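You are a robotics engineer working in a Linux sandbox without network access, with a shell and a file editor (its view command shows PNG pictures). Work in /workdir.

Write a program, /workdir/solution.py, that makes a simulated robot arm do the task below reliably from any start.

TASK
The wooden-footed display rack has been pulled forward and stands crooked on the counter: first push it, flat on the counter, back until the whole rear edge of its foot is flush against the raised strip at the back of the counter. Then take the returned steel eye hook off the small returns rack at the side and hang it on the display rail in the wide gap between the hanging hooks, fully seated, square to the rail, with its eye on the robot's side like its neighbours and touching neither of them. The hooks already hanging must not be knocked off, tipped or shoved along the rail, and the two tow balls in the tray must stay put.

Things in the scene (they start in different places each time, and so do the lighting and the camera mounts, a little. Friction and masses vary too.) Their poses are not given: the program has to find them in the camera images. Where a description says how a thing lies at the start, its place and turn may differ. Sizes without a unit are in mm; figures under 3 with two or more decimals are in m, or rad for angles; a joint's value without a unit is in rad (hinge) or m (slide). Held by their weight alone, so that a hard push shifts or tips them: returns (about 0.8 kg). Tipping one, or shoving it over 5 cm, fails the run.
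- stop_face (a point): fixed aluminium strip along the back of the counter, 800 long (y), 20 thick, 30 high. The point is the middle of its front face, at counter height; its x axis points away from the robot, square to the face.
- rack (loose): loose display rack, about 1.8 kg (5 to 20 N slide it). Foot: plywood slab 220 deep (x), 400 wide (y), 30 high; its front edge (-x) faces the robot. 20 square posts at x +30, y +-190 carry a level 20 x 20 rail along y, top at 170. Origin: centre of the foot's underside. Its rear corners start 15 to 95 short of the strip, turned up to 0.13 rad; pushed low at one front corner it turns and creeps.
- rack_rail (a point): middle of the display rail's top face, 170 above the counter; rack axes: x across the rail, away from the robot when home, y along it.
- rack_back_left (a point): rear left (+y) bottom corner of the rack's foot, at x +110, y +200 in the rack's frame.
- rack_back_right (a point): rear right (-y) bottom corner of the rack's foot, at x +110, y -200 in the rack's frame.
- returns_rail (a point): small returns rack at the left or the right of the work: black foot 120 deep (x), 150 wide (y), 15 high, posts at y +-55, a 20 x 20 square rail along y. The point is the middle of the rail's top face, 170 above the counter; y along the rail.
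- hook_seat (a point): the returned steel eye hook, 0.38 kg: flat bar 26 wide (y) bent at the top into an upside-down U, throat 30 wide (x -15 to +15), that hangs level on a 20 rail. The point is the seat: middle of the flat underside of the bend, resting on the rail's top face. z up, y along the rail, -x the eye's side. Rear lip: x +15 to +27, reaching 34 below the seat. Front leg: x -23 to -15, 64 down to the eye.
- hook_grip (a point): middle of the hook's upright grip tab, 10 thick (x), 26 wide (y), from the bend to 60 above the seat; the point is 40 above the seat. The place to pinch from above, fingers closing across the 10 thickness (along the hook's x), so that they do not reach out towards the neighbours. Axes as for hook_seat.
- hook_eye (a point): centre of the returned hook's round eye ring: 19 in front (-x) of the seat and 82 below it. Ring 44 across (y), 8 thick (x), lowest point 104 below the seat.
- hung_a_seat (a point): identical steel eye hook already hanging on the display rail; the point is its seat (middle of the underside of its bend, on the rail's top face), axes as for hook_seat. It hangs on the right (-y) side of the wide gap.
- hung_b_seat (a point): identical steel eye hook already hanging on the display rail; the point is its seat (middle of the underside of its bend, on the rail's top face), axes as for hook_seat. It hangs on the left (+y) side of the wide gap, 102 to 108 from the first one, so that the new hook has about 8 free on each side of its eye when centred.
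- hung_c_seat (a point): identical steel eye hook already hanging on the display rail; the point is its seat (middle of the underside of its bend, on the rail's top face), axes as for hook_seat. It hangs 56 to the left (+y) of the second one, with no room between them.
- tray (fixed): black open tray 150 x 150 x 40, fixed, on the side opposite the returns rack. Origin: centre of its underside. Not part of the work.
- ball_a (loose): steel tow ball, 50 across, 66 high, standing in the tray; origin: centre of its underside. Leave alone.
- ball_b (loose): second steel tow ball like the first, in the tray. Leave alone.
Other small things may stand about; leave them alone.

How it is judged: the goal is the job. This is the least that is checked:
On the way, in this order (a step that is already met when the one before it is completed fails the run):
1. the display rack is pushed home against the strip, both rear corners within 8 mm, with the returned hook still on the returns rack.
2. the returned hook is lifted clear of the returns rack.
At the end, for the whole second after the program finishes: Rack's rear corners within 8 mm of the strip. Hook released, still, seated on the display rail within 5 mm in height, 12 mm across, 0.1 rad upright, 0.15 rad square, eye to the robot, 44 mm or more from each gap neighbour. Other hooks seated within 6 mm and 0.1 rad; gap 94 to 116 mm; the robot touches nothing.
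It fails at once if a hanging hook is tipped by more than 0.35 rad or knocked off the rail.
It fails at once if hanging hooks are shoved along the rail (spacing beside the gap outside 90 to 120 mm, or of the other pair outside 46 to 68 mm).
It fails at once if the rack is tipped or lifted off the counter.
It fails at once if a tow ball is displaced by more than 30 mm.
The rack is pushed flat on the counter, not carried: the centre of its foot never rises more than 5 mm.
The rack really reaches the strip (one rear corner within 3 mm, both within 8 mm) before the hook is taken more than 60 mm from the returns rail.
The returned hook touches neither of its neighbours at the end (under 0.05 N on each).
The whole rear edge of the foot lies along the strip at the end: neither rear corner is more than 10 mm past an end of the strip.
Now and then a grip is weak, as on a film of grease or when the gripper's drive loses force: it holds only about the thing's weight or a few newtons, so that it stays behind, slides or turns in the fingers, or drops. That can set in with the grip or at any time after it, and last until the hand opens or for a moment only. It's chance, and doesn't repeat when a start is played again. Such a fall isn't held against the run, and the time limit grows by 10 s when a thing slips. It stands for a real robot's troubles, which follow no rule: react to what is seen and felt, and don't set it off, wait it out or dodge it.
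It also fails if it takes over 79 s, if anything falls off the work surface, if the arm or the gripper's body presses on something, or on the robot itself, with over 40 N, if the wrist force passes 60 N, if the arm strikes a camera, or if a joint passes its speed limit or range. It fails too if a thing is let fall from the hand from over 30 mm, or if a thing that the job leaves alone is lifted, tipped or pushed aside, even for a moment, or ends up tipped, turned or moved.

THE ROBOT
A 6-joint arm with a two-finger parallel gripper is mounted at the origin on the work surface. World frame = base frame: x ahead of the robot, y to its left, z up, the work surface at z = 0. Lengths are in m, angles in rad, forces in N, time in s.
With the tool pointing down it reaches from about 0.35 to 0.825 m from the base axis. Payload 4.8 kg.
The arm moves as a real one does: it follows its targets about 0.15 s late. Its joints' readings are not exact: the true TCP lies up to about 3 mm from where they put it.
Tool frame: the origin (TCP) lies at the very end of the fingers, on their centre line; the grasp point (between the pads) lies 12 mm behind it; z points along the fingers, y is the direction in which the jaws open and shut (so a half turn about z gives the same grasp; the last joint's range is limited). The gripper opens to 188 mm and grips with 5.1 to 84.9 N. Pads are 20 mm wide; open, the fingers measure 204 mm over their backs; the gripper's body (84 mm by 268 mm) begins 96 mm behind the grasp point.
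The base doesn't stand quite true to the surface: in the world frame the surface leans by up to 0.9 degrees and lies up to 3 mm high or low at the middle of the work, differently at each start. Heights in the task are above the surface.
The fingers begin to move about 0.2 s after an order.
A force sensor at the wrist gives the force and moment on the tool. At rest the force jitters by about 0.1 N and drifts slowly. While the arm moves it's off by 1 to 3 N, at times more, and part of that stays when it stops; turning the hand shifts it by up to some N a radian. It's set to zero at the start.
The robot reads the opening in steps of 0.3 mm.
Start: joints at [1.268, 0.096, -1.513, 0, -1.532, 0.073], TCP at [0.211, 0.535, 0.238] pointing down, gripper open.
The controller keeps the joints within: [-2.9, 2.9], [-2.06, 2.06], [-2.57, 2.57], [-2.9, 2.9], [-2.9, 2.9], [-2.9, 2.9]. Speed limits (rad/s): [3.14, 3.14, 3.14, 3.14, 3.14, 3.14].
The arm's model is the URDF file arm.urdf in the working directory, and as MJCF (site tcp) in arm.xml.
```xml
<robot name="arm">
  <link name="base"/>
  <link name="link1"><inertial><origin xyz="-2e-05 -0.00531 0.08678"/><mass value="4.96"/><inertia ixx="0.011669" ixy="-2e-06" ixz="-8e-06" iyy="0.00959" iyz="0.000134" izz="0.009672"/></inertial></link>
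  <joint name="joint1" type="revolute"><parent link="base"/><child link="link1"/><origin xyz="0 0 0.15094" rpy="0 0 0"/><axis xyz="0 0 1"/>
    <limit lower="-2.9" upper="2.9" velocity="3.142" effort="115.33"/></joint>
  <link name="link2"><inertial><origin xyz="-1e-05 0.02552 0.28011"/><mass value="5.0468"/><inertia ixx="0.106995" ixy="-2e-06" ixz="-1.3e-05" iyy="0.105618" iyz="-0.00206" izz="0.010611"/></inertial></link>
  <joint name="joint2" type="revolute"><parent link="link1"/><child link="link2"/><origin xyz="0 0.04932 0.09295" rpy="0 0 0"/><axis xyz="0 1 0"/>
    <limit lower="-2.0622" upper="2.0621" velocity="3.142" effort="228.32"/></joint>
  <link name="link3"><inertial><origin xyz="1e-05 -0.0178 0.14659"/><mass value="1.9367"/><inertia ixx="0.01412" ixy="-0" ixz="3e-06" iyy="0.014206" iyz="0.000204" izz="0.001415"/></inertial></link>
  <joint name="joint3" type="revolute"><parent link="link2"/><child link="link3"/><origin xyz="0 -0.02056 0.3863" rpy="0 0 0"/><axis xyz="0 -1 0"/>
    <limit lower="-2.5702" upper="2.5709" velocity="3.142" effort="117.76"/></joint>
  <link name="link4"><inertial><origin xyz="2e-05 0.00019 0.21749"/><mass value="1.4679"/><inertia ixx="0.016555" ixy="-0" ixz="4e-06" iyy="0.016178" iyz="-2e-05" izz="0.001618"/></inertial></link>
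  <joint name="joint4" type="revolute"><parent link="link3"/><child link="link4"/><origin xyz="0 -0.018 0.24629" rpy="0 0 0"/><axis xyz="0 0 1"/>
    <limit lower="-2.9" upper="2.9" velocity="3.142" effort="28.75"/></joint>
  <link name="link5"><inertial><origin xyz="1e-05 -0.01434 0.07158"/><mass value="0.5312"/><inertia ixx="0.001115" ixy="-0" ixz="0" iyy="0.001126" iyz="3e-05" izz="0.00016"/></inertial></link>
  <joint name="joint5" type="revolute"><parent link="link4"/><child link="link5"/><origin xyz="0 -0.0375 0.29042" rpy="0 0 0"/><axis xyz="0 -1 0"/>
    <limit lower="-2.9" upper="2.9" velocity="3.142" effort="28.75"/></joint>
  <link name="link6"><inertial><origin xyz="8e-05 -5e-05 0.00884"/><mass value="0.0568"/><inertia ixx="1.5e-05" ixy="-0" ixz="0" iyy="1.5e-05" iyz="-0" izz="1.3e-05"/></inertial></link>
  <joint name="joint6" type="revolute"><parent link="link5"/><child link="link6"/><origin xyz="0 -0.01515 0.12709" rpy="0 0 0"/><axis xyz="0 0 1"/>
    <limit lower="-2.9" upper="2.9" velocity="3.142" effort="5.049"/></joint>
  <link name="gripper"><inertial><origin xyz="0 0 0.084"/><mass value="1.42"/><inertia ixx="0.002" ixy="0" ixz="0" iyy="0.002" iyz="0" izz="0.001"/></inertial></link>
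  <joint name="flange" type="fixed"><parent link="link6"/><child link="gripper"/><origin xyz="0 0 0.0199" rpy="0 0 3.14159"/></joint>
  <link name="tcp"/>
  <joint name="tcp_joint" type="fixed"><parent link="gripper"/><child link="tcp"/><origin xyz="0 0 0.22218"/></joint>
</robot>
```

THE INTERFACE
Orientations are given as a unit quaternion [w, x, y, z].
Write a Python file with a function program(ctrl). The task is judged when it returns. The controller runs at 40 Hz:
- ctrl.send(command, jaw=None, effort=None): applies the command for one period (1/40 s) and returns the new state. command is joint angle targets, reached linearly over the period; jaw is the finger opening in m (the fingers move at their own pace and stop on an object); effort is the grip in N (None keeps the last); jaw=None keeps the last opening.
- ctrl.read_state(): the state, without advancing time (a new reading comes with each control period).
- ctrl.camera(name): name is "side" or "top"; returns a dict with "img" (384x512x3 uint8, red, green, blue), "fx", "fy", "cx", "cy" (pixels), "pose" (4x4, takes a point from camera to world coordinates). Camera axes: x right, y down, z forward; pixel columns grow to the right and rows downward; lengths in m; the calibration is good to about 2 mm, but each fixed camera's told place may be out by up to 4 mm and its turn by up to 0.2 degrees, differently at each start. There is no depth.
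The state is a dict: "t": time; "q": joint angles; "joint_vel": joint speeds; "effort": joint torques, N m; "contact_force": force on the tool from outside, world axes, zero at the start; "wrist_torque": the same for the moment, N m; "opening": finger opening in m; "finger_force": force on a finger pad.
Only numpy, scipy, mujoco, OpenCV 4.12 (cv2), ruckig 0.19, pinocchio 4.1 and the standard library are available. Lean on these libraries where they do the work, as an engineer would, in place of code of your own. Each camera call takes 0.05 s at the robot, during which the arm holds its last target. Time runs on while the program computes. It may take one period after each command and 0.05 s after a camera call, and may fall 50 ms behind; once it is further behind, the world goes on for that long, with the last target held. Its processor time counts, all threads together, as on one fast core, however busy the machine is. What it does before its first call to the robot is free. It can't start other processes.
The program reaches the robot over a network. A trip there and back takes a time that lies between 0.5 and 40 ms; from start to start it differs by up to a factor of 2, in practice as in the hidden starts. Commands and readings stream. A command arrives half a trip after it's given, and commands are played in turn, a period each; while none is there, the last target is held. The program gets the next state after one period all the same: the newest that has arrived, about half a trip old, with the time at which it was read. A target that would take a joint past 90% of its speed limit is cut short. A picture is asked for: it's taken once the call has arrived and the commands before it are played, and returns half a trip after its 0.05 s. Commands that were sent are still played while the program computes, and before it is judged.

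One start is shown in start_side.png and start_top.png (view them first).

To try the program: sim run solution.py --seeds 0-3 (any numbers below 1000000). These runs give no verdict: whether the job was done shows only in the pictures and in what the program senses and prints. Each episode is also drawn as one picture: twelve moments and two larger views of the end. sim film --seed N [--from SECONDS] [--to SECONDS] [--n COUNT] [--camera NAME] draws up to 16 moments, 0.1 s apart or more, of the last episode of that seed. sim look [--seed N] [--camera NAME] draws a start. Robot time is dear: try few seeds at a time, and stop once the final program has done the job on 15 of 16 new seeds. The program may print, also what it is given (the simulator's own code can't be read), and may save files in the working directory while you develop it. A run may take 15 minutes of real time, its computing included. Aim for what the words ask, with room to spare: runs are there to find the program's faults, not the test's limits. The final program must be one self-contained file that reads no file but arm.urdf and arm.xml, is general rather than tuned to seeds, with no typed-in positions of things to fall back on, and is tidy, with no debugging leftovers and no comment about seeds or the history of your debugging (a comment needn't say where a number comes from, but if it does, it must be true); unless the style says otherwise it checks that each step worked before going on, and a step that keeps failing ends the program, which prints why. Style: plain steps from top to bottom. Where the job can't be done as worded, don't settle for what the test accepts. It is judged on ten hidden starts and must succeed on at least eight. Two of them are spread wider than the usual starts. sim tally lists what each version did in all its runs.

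View /workdir/start_side.png

View /workdir/start_top.png

```bash
cd /workdir; ls -la; cat arm.xml; sim --help; nproc; python -V; pip list 2>/dev/null
```

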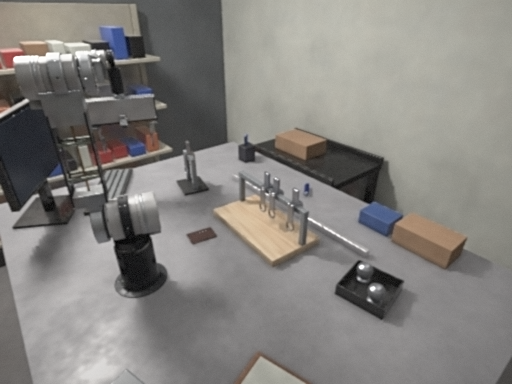

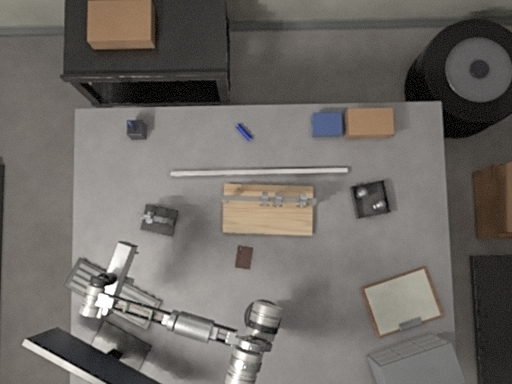

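```text
total 536
drwxr-xr-x  3 agent agent   4096 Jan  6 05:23 .
drwxr-xr-x 23 root  root    4096 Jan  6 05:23 ..
-rw-r--r--  1 agent agent   3037 Jan  1  1970 arm.urdf
-rw-r--r--  1 agent agent   2080 Jan  1  1970 arm.xml
drwxr-xr-x  2 agent agent   4096 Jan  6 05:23 pics
-rw-r--r--  1 agent agent 247564 Jan  1  1970 start_side.png
-rw-r--r--  1 agent agent 275370 Jan  1  1970 start_top.png
<mujoco model="arm">
  <compiler angle="radian" eulerseq="XYZ"/>
  <worldbody>
    <body name="link1" pos="0 0 0.15094" euler="0 0 0">
      <joint name="joint1" axis="0 0 1" range="-2.9 2.9" armature="0.594"/>
      <inertial pos="-2e-05 -0.00531 0.08678" mass="4.96" fullinertia="0.011669 0.00959 0.009672 -2e-06 -8e-06 0.000134"/>
      <body name="link2" pos="0 0.04932 0.09295" euler="0 0 0">
        <joint name="joint2" axis="0 1 0" range="-2.0622 2.0621" armature="1.31"/>
        <inertial pos="-1e-05 0.02552 0.28011" mass="5.0468" fullinertia="0.106995 0.105618 0.010611 -2e-06 -1.3e-05 -0.00206"/>
        <body name="link3" pos="0 -0.02056 0.3863" euler="0 0 0">
          <joint name="joint3" axis="0 -1 0" range="-2.5702 2.5709" armature="0.486"/>
          <inertial pos="1e-05 -0.0178 0.14659" mass="1.9367" fullinertia="0.01412 0.014206 0.001415 -0 3e-06 0.000204"/>
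          <body name="link4" pos="0 -0.018 0.24629" euler="0 0 0">
            <joint name="joint4" axis="0 0 1" range="-2.9 2.9" armature="0.0469"/>
            <inertial pos="2e-05 0.00019 0.21749" mass="1.4679" fullinertia="0.016555 0.016178 0.001618 -0 4e-06 -2e-05"/>
            <body name="link5" pos="0 -0.0375 0.29042" euler="0 0 0">
              <joint name="joint5" axis="0 -1 0" range="-2.9 2.9" armature="0.0458"/>
              <inertial pos="1e-05 -0.01434 0.07158" mass="0.5312" fullinertia="0.001115 0.001126 0.00016 -0 0 3e-05"/>
              <body name="link6" pos="0 -0.01515 0.12709" euler="0 0 0">
                <joint name="joint6" axis="0 0 1" range="-2.9 2.9" armature="0.00761"/>
                <inertial pos="8e-05 -5e-05 0.00884" mass="0.0568" fullinertia="1.5e-05 1.5e-05 1.3e-05 -0 0 -0"/>
                <body name="gripper" pos="0 0 0.0199" euler="0 0 3.14159">
                  <inertial pos="0 0 0.084" mass="1.42" diaginertia="0.002 0.002 0.001"/>
                  <site name="tcp" pos="0 0 0.22218"/>
                </body>
              </body>
            </body>
          </body>
        </body>
      </body>
    </body>
  </worldbody>
</mujoco>usage: sim [-h] {run,look,film,tally} ...

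positional arguments:
  {run,look,film,tally}

options:
  -h, --help            show this help message and exit
4
Python 3.13.15
```

```bash
cd /workdir; sim run --help; sim look --help; sim film --help; ls pics; python -c "
import cv2
for n,b in (('side',(160,120,420,320)),('top',(120,140,400,280))):
    im=cv2.imread(f'start_{n}.png')[b[1]:b[3],b[0]:b[2]]
    cv2.imwrite(f'/tmp/z_{n}.png',cv2.resize(im,None,fx=5,fy=5,interpolation=cv2.INTER_CUBIC))
"; python -c "import matplotlib"; python -c "import mujoco;print(mujoco.__version__)"
```

View /tmp/z_side.png

View /tmp/z_top.png

```text
usage: sim run [-h] [--seeds SEEDS] [--film] program

positional arguments:
  program

options:
  -h, --help     show this help message and exit
  --seeds SEEDS
  --film
usage: sim look [-h] [--seed SEED] [--camera CAMERA]

options:
  -h, --help       show this help message and exit
  --seed SEED
  --camera CAMERA
usage: sim film [-h] [--seed SEED] [--from START] [--to STOP] [--n N]
                [--camera CAMERA]

options:
  -h, --help       show this help message and exit
  --seed SEED
  --from START
  --to STOP
  --n N
  --camera CAMERA
3.10.0
Traceback (most recent call last):
  File "<string>", line 1, in <module>
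    import matplotlib
ModuleNotFoundError: No module named 'matplotlib'
```

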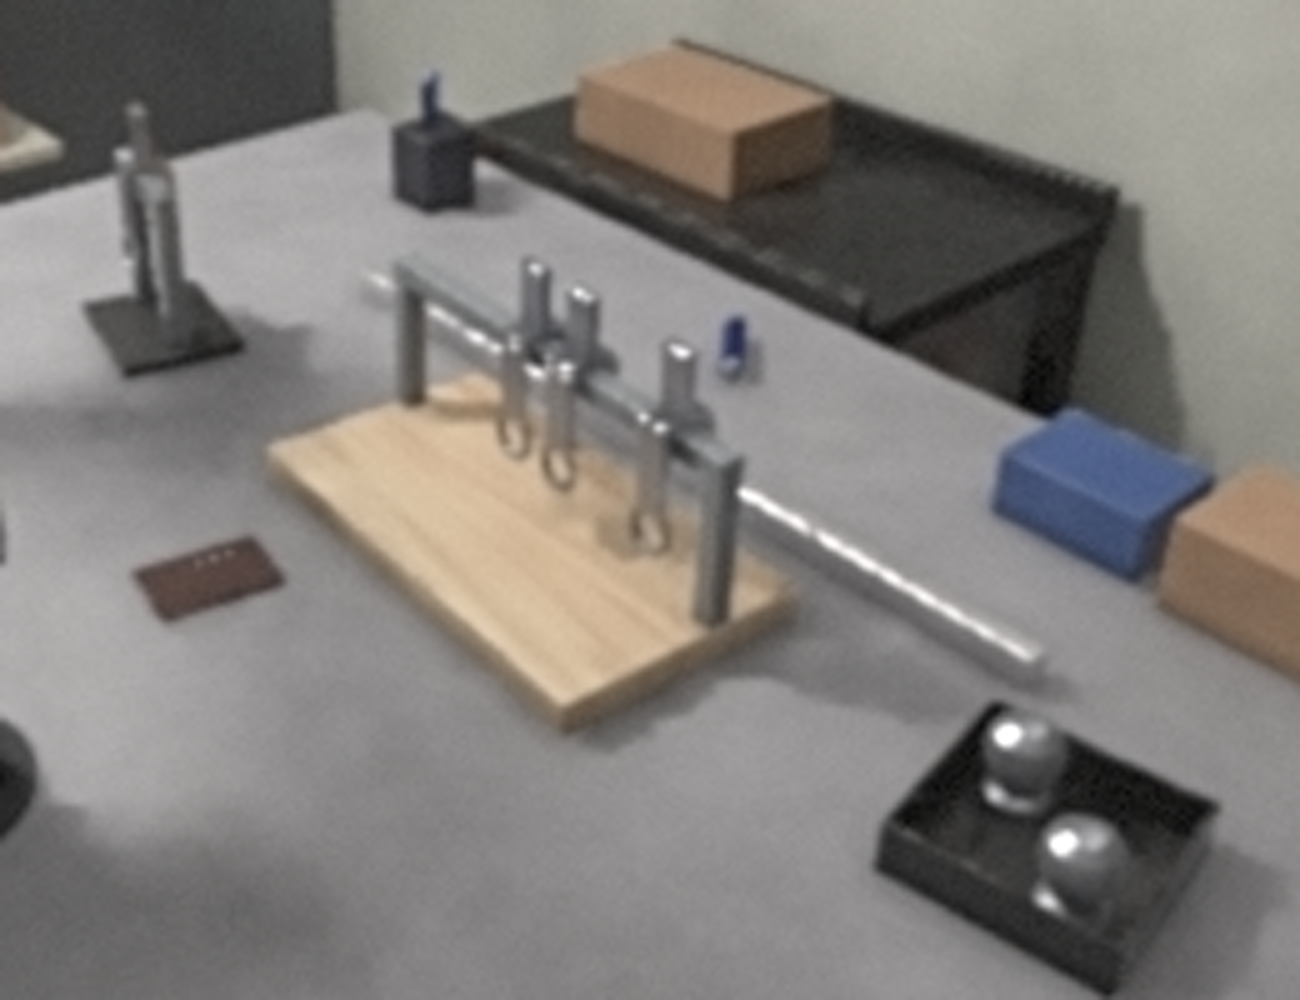

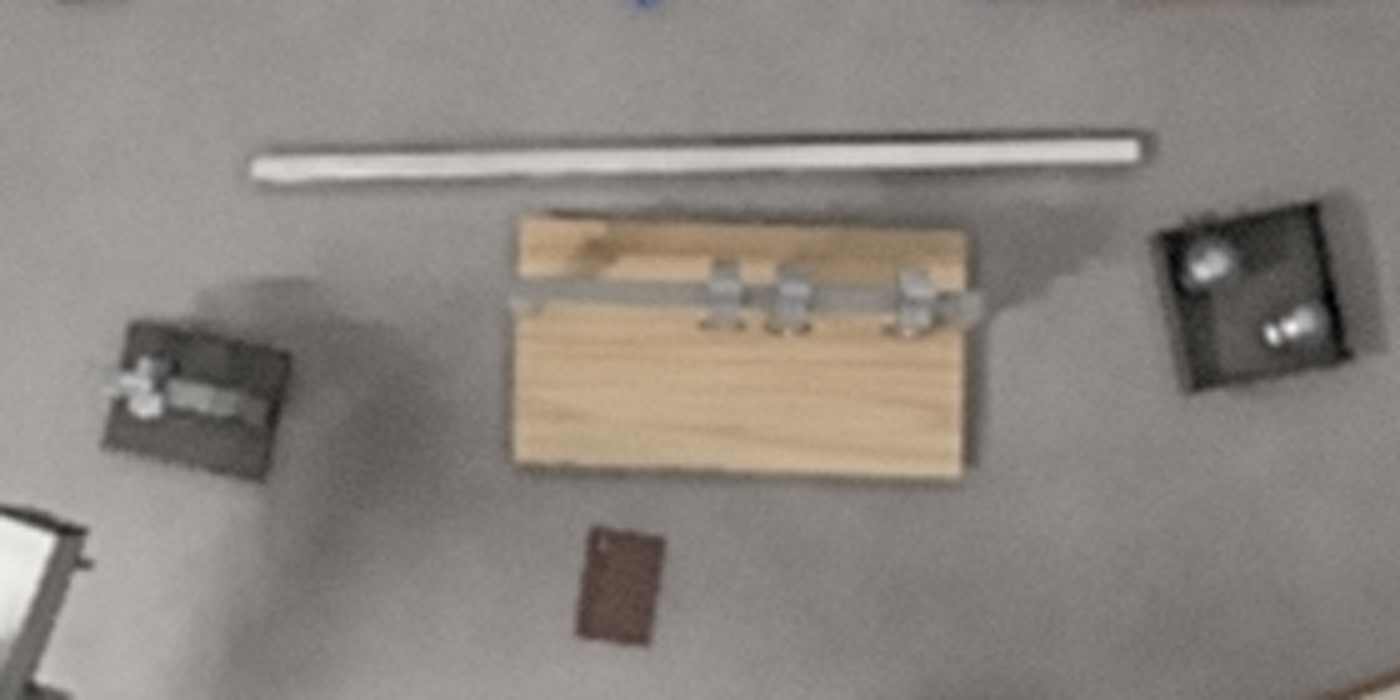

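```bash
cd /workdir; mkdir -p data; cat > cap.py <<'E'
import numpy as np, pickle, time
def program(ctrl):
    d={'side':[], 'top':[]}
    s=ctrl.read_state()
    for i in range(4):
        for n in d: d[n].append(ctrl.camera(n))
    s2=ctrl.read_state()
    print(s, s2['t'])
    for n in d: print(n,{k:v for k,v in d[n][0].items() if k!='img'})
    pickle.dump(d,open('data/cap_%d.pkl'%int(time.time()*1000),'wb'))
E
time sim run cap.py --seeds 0-1; ls data pics
```

```text
seed 0: ran (1.82 s)
  peaks (forces smoothed over 0.04 s; joint_speed as a share of its limit): {'wrist_N': 0.05, 'joint_speed': 0.0}
  printed:
    {'t': 0.0, 'q': array([ 1.26774433,  0.09645912, -1.51321462,  0.00464068, -1.52862586,
            0.07316201]), 'joint_vel': array([ 1.13941192e-03, -9.07366860e-04, -6.14200622e-04,  2.04755640e-04,
           -8.08234841e-04, -3.69321947e-05]), 'effort': array([-3.87653718e-02, -3.48902364e+01,  2.57678780e+01, -1.24732190e+00,
           -2.43868412e-01,  4.03071979e-03]), 'contact_force': array([0., 0., 0.]), 'wrist_torque': array([-7.87187021e-05, -1.10759729e-03,  6.69997118e-04]), 'finger_force': 0.0, 'opening': 0.18823199999999998} 0.5167
    side {'fx': 328.02689263572285, 'fy': 328.02689263572285, 'cx': 257.76912467570736, 'cy': 190.5718001246992, 'pose': array([[ 0.77046888, -0.29782662,  0.56362844, -0.20023346],
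           [-0.63746599, -0.36529256,  0.67837928, -0.84920056],
           [ 0.00384987, -0.88196409, -0.47130089,  0.7391847 ],
           [ 0.        ,  0.        ,  0.        ,  1.        ]])}
    top {'fx': 502.4156252624133, 'fy': 502.4156252624133, 'cx': 251.66493121952183, 'cy': 200.67062078722276, 'pose': array([[-0.00592075, -0.99409324,  0.10836775,  0.28125365],
           [-0.9999511 ,  0.00674404,  0.00723229, -0.00413253],
           [-0.0079204 , -0.10831963, -0.99408457,  2.24232227],
           [ 0.        ,  0.        ,  0.        ,  1.        ]])}
seed 1: ran (1.84 s)
  peaks (forces smoothed over 0.04 s; joint_speed as a share of its limit): {'wrist_N': 0.18, 'joint_speed': 0.0}
  printed:
    {'t': 0.0, 'q': array([ 1.27156375,  0.09646947, -1.5132375 ,  0.0045391 , -1.52929793,
            0.07352749]), 'joint_vel': array([-0.00152719, -0.00022107, -0.00056039, -0.00129399,  0.00164009,
            0.00124204]), 'effort': array([-2.81066018e-01, -3.44761584e+01,  2.58346024e+01, -1.21935953e+00,
            5.72794499e-02,  9.34470364e-03]), 'contact_force': array([0., 0., 0.]), 'wrist_torque': array([0.01283768, 0.00855796, 0.00483738]), 'finger_force': 0.0, 'opening': 0.18823199999999998} 0.5333
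    side {'fx': 328.02689263572285, 'fy': 328.02689263572285, 'cx': 257.76912467570736, 'cy': 190.5718001246992, 'pose': array([[ 0.75926954, -0.34298181,  0.55305809, -0.19144107],
           [-0.64998049, -0.35765715,  0.6705272 , -0.82783656],
           [-0.03217345, -0.86858785, -0.49448966,  0.76701385],
           [ 0.        ,  0.        ,  0.        ,  1.        ]])}
    top {'fx': 502.4156252624133, 'fy': 502.4156252624133, 'cx': 251.66493121952183, 'cy': 200.67062078722276, 'pose': array([[-2.01861844e-02, -9.94708259e-01,  1.00737274e-01,
             2.93764922e-01],
           [-9.99792792e-01,  2.03479489e-02,  5.78447532e-04,
             2.62676054e-02],
           [-2.62518345e-03, -1.00704724e-01, -9.94912894e-01,
             2.26502975e+00],
           [ 0.00000000e+00,  0.00000000e+00,  0.00000000e+00,
             1.00000000e+00]])}
2 run
data:
cap_1799213034828.pkl
cap_1799213034897.pkl

pics:

real	0m3.405s
user	0m0.027s
sys	0m0.004s
```

```bash
cd /workdir; sed -i '/print/d' cap.py; sim run cap.py --seeds 2-15 | tail -2; i=0; for f in $(ls data/cap_1*); do mv $f data/s$i.pkl; i=$((i+1)); done; ls data pics
cat > mont.py <<'E'
import cv2,pickle,numpy as np
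for n,b in (('side',(120,110,480,350)),('top',(90,110,430,310))):
  for h in range(2):
    ims=[]
    for i in range(8*h,8*h+8):
        d=pickle.load(open(f'data/s{i}.pkl','rb'))
        im=np.mean([c['img'] for c in d[n]],0).astype(np.uint8)[b[1]:b[3],b[0]:b[2],::-1]
        im=cv2.resize(im,None,fx=2,fy=2,interpolation=cv2.INTER_CUBIC)
        cv2.putText(im,str(i),(5,25),0,1,(0,0,255),2); ims.append(im)
    cv2.imwrite(f'/tmp/m_{n}{h}.png',np.vstack([np.hstack(ims[k:k+2]) for k in range(0,8,2)]))
E
python mont.py
```

View /tmp/m_top0.png

View /tmp/m_top1.png

View /tmp/m_side0.png

View /tmp/m_side1.png

```text
  peaks (forces smoothed over 0.04 s; joint_speed as a share of its limit): {'wrist_N': 0.05, 'joint_speed': 0.0}
14 run
data:
s0.pkl
s1.pkl
s10.pkl
s11.pkl
s12.pkl
s13.pkl
s14.pkl
s2.pkl
s3.pkl
s4.pkl
s5.pkl
s6.pkl
s7.pkl
s8.pkl
s9.pkl

pics:
Traceback (most recent call last):
  File "/workdir/mont.py", line 6, in <module>
    d=pickle.load(open(f'data/s{i}.pkl','rb'))
                  ~~~~^^^^^^^^^^^^^^^^^^^^^^^
FileNotFoundError: [Errno 2] No such file or directory: 'data/s15.pkl'
```

```text
The path /tmp/m_top0.png does not exist. Please provide a valid path.
```

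```text
The path /tmp/m_top1.png does not exist. Please provide a valid path.
```

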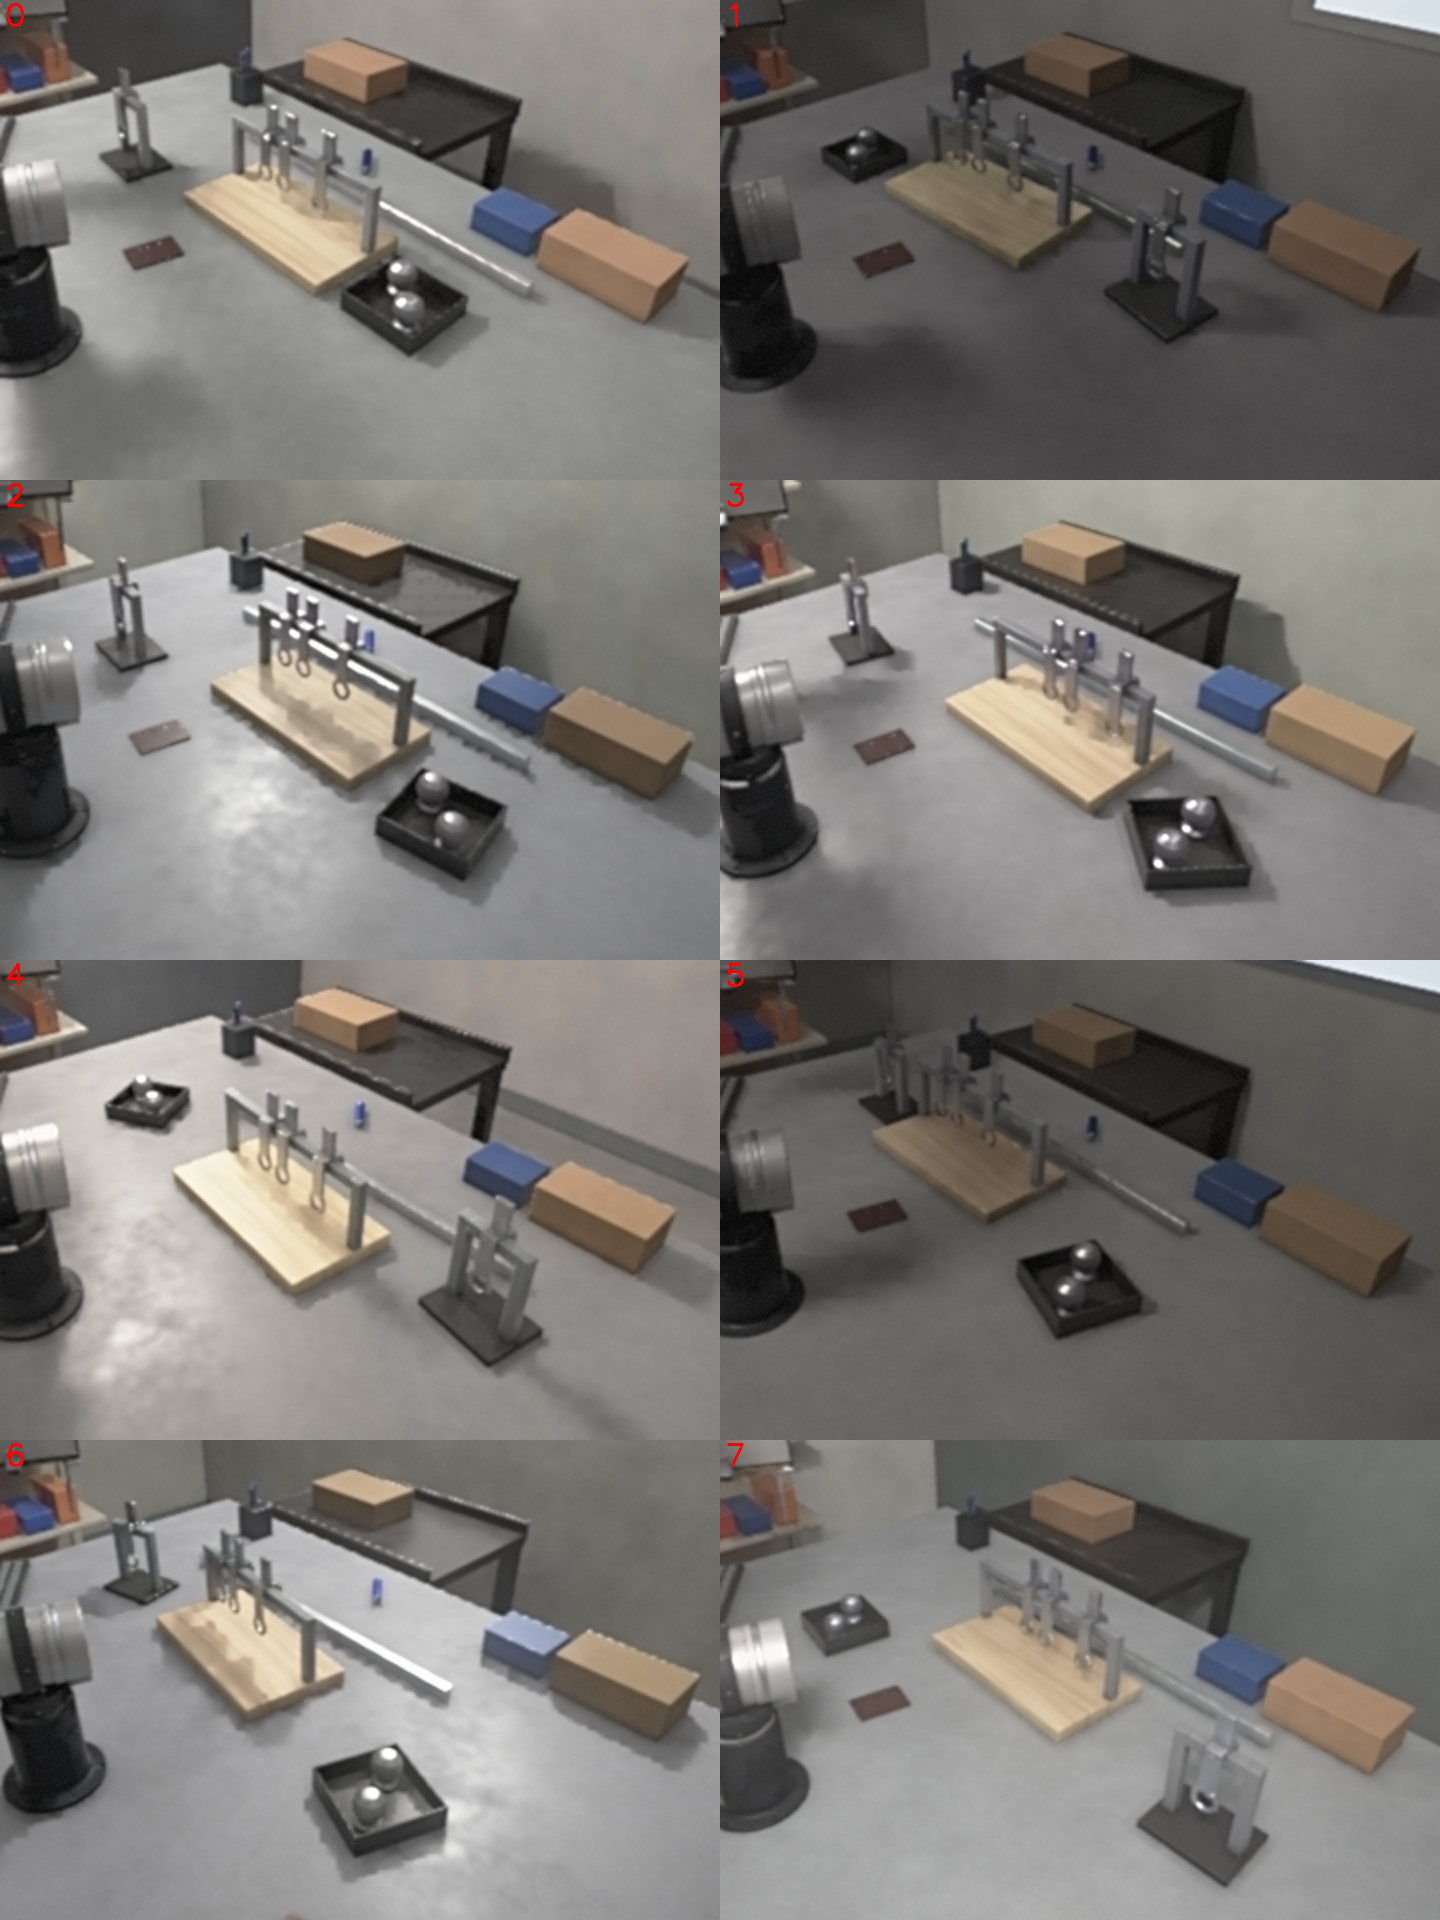

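```text
The path /tmp/m_side1.png does not exist. Please provide a valid path.
```

```bash
cd /workdir; sed -i "s/s{i}.pkl/s{min(i,14)}.pkl/" mont.py; python mont.py
```

View /tmp/m_top0.png

View /tmp/m_top1.png

View /tmp/m_side1.png

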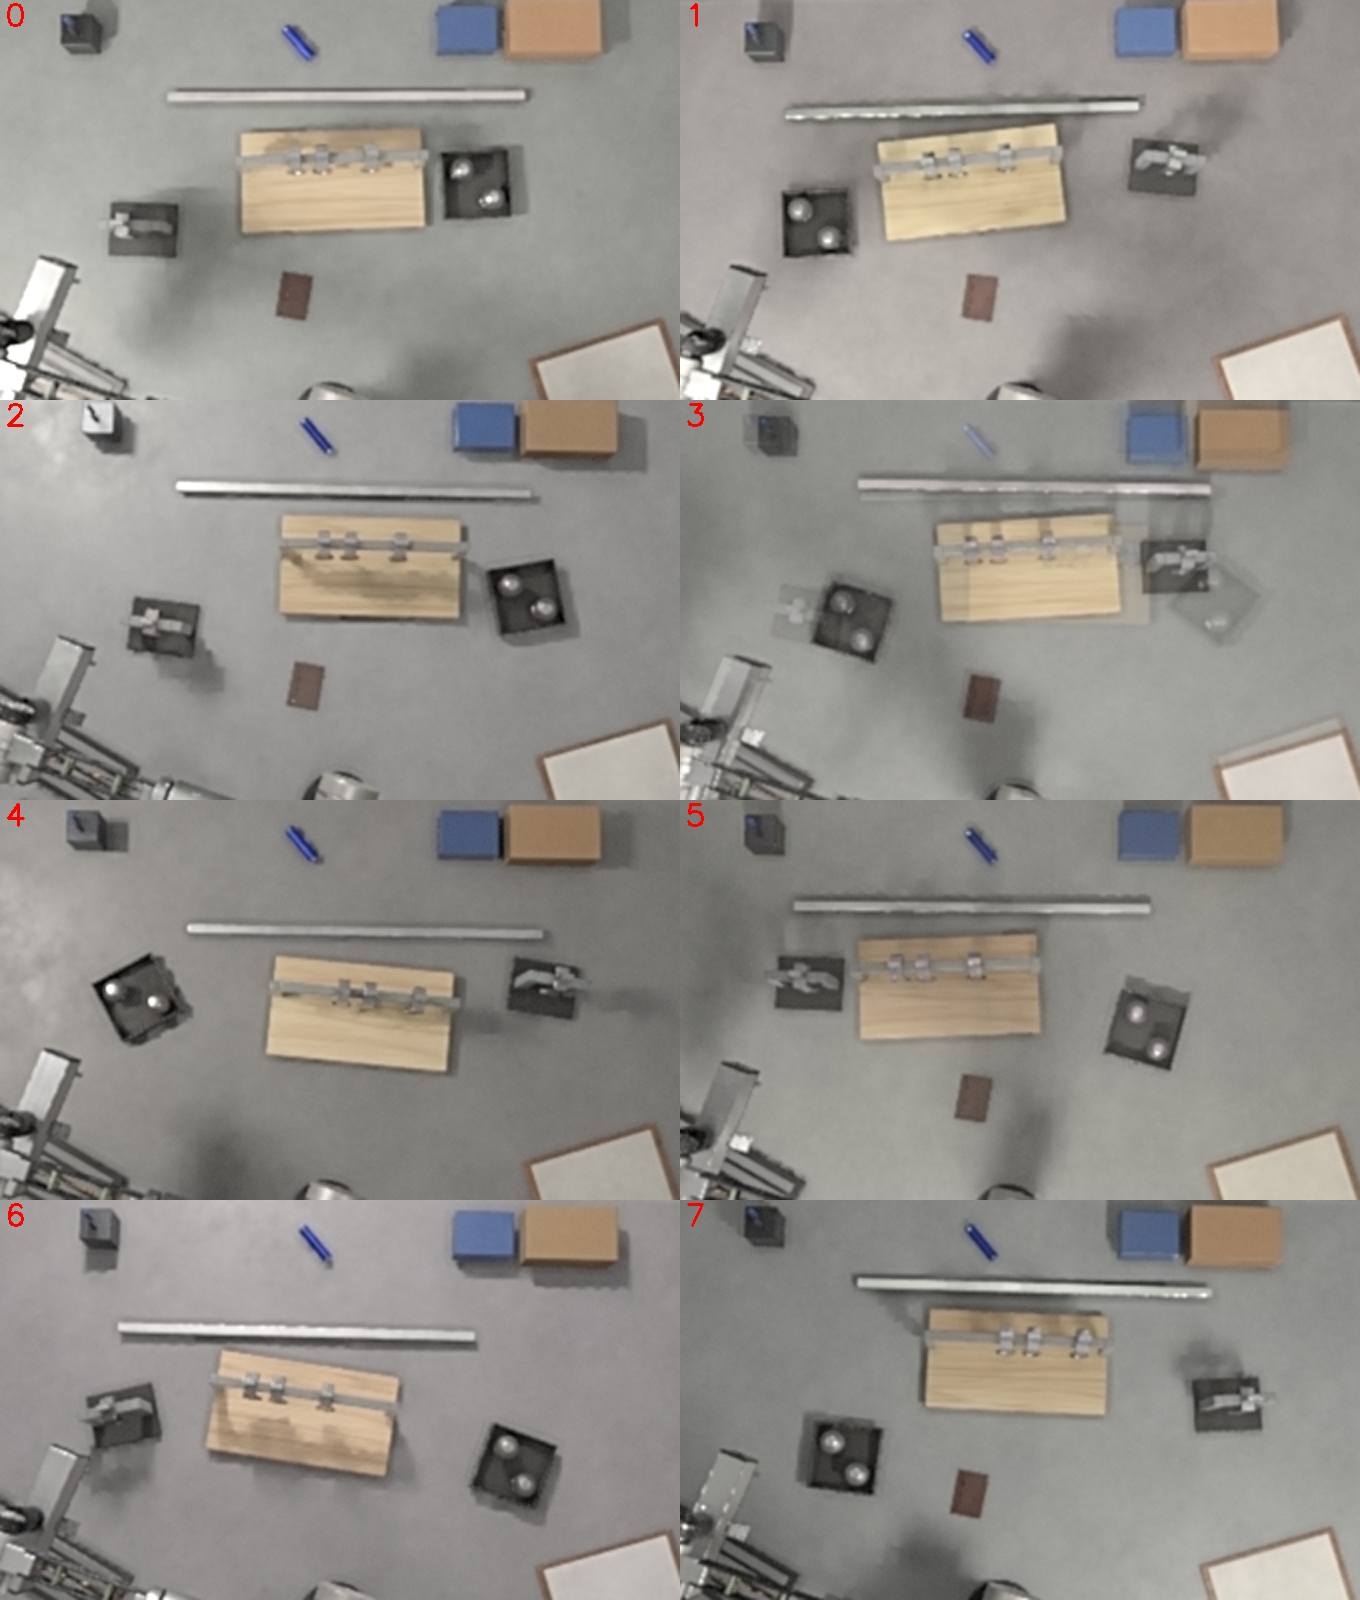

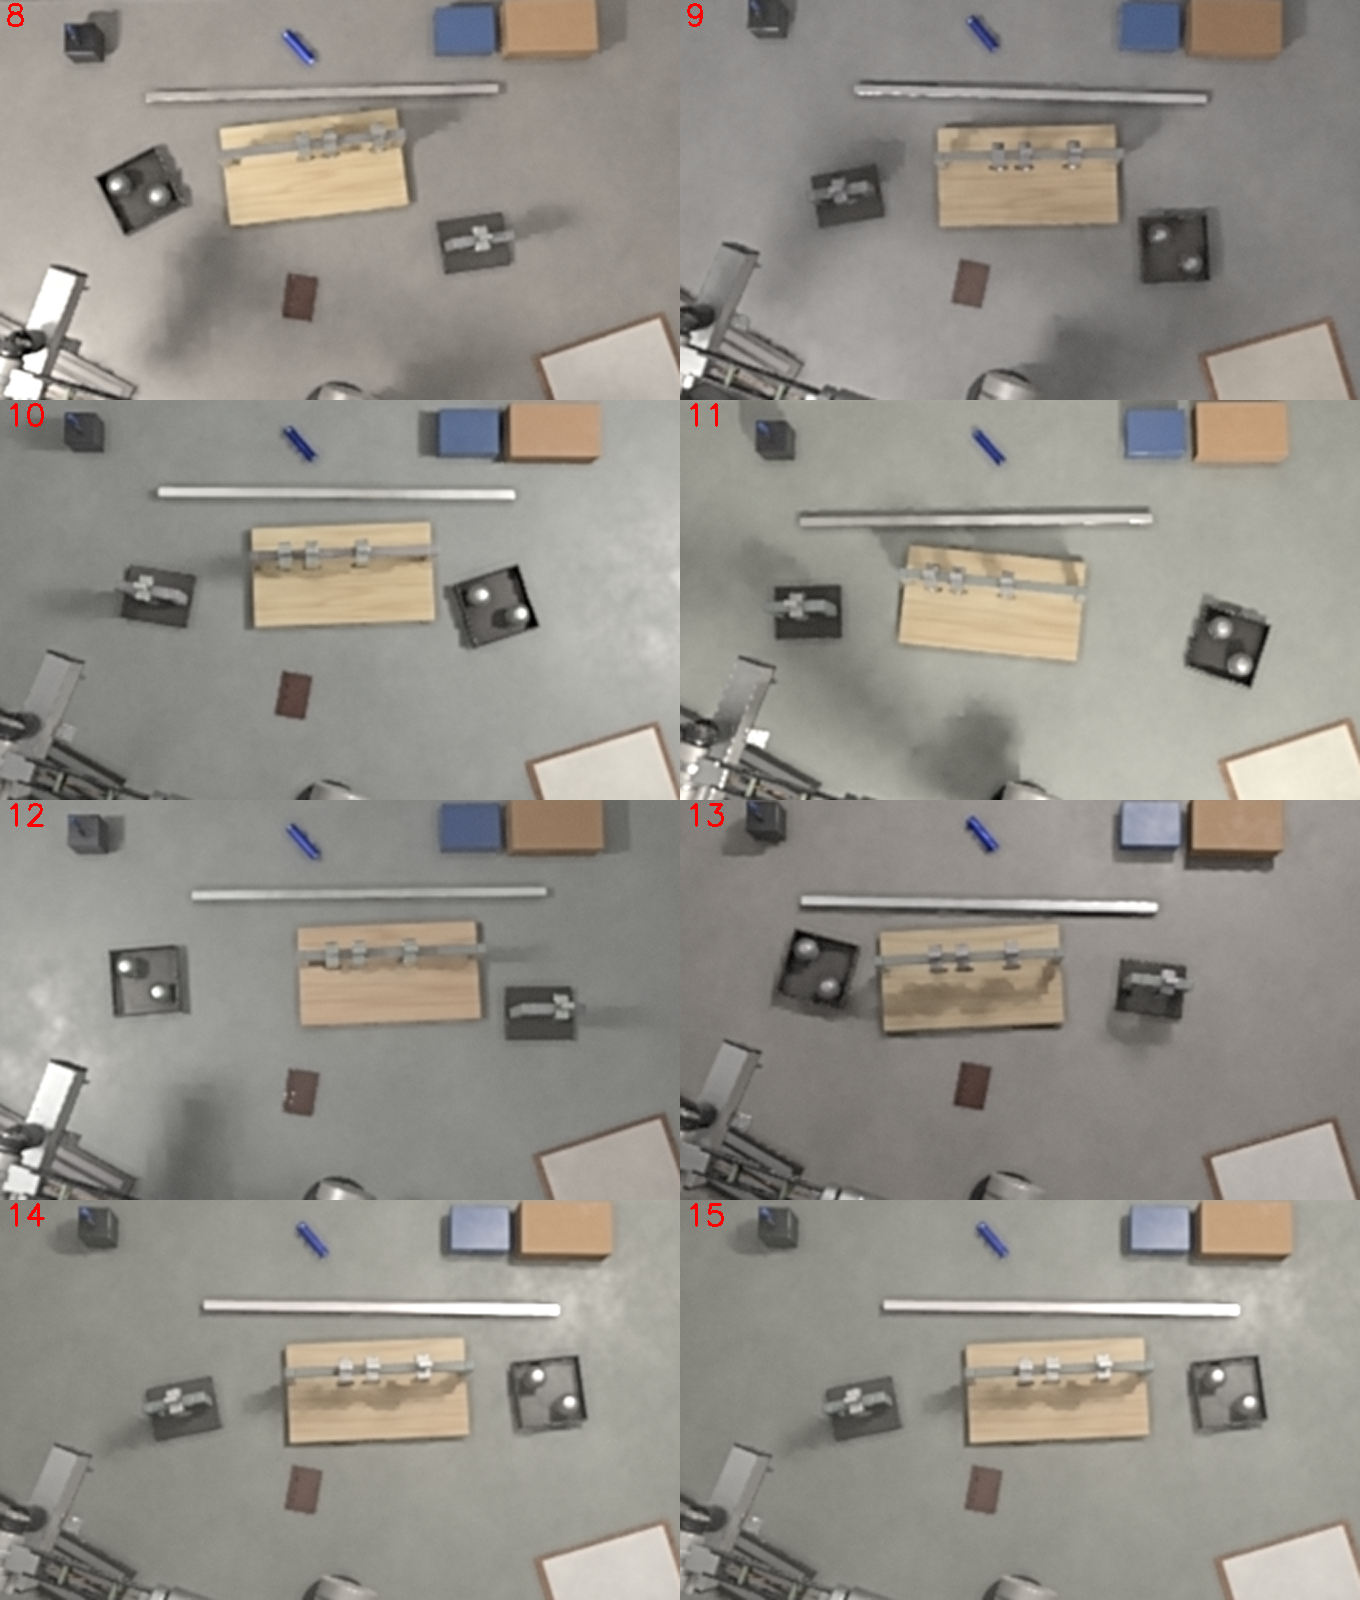

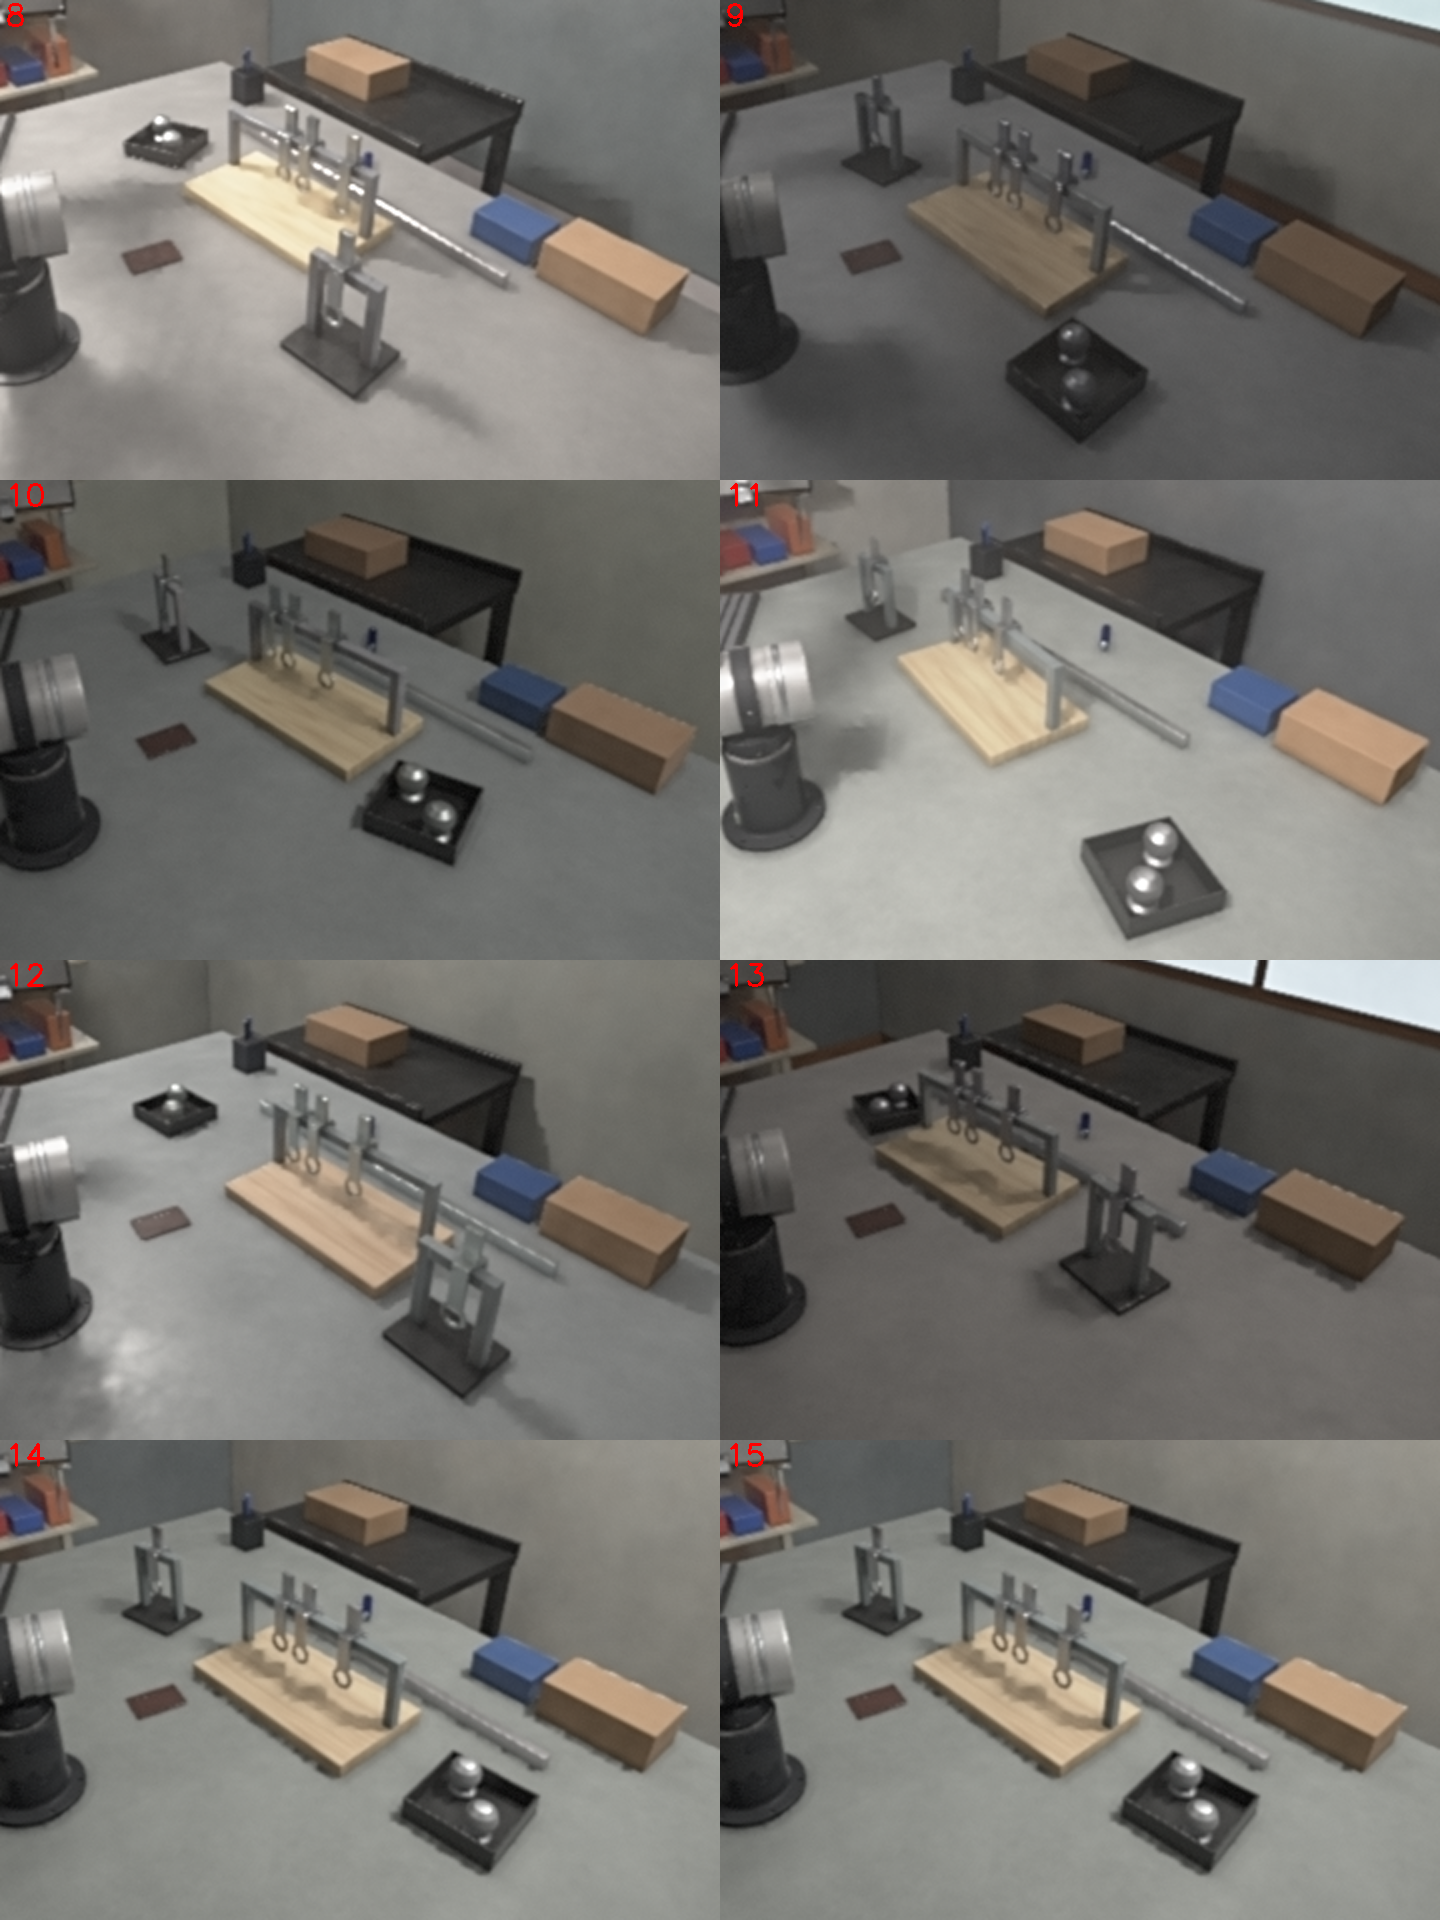

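```bash
cd /workdir; rm data/s3.pkl; sim look --seed 7 --camera side; ls -la pics; python -c "
import cv2,pickle,numpy as np
def g(i,n,b,k):
    d=pickle.load(open(f'data/s{i}.pkl','rb'))
    im=np.mean([c['img'] for c in d[n]],0)[b[1]:b[1]+b[3],b[0]:b[0]+b[2],::-1]
    im=np.clip((im-im.min())/(im.max()-im.min())*255,0,255).astype(np.uint8)
    return cv2.resize(im,None,fx=k,fy=k,interpolation=cv2.INTER_CUBIC)
a=np.hstack([g(4,'side',(320,220,80,100),7),g(14,'side',(230,165,80,100),7),g(2,'side',(145,130,80,100),7)])
b=np.hstack([g(4,'top',(335,180,56,50),10),g(14,'top',(250,170,56,50),10),g(2,'top',(142,198,56,50),10)])
cv2.imwrite('/tmp/a.png',np.vstack([a,b]))
d=pickle.load(open('data/s1.pkl','rb'))
for n in d: print(n,np.std([c['img'].astype(float) for c in d[n]],0,ddof=1).mean(), [c['img'].mean() for c in d[n]])
"
```

View /tmp/a.png

```text
picture: /workdir/pics/look_1.png
total 252
drwxr-xr-x 2 agent agent   4096 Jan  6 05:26 .
drwxr-xr-x 4 agent agent   4096 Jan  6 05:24 ..
-rw-r--r-- 1 agent agent 249103 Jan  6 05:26 look_1.png
side 1.6990698312593426 [np.float64(82.80377366807726), np.float64(82.80667453342014), np.float64(82.80199517144098), np.float64(82.80728658040364)]
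top 1.9870570808372416 [np.float64(126.53592258029514), np.float64(126.53265041775174), np.float64(126.53998311360677), np.float64(126.53810458713107)]
```

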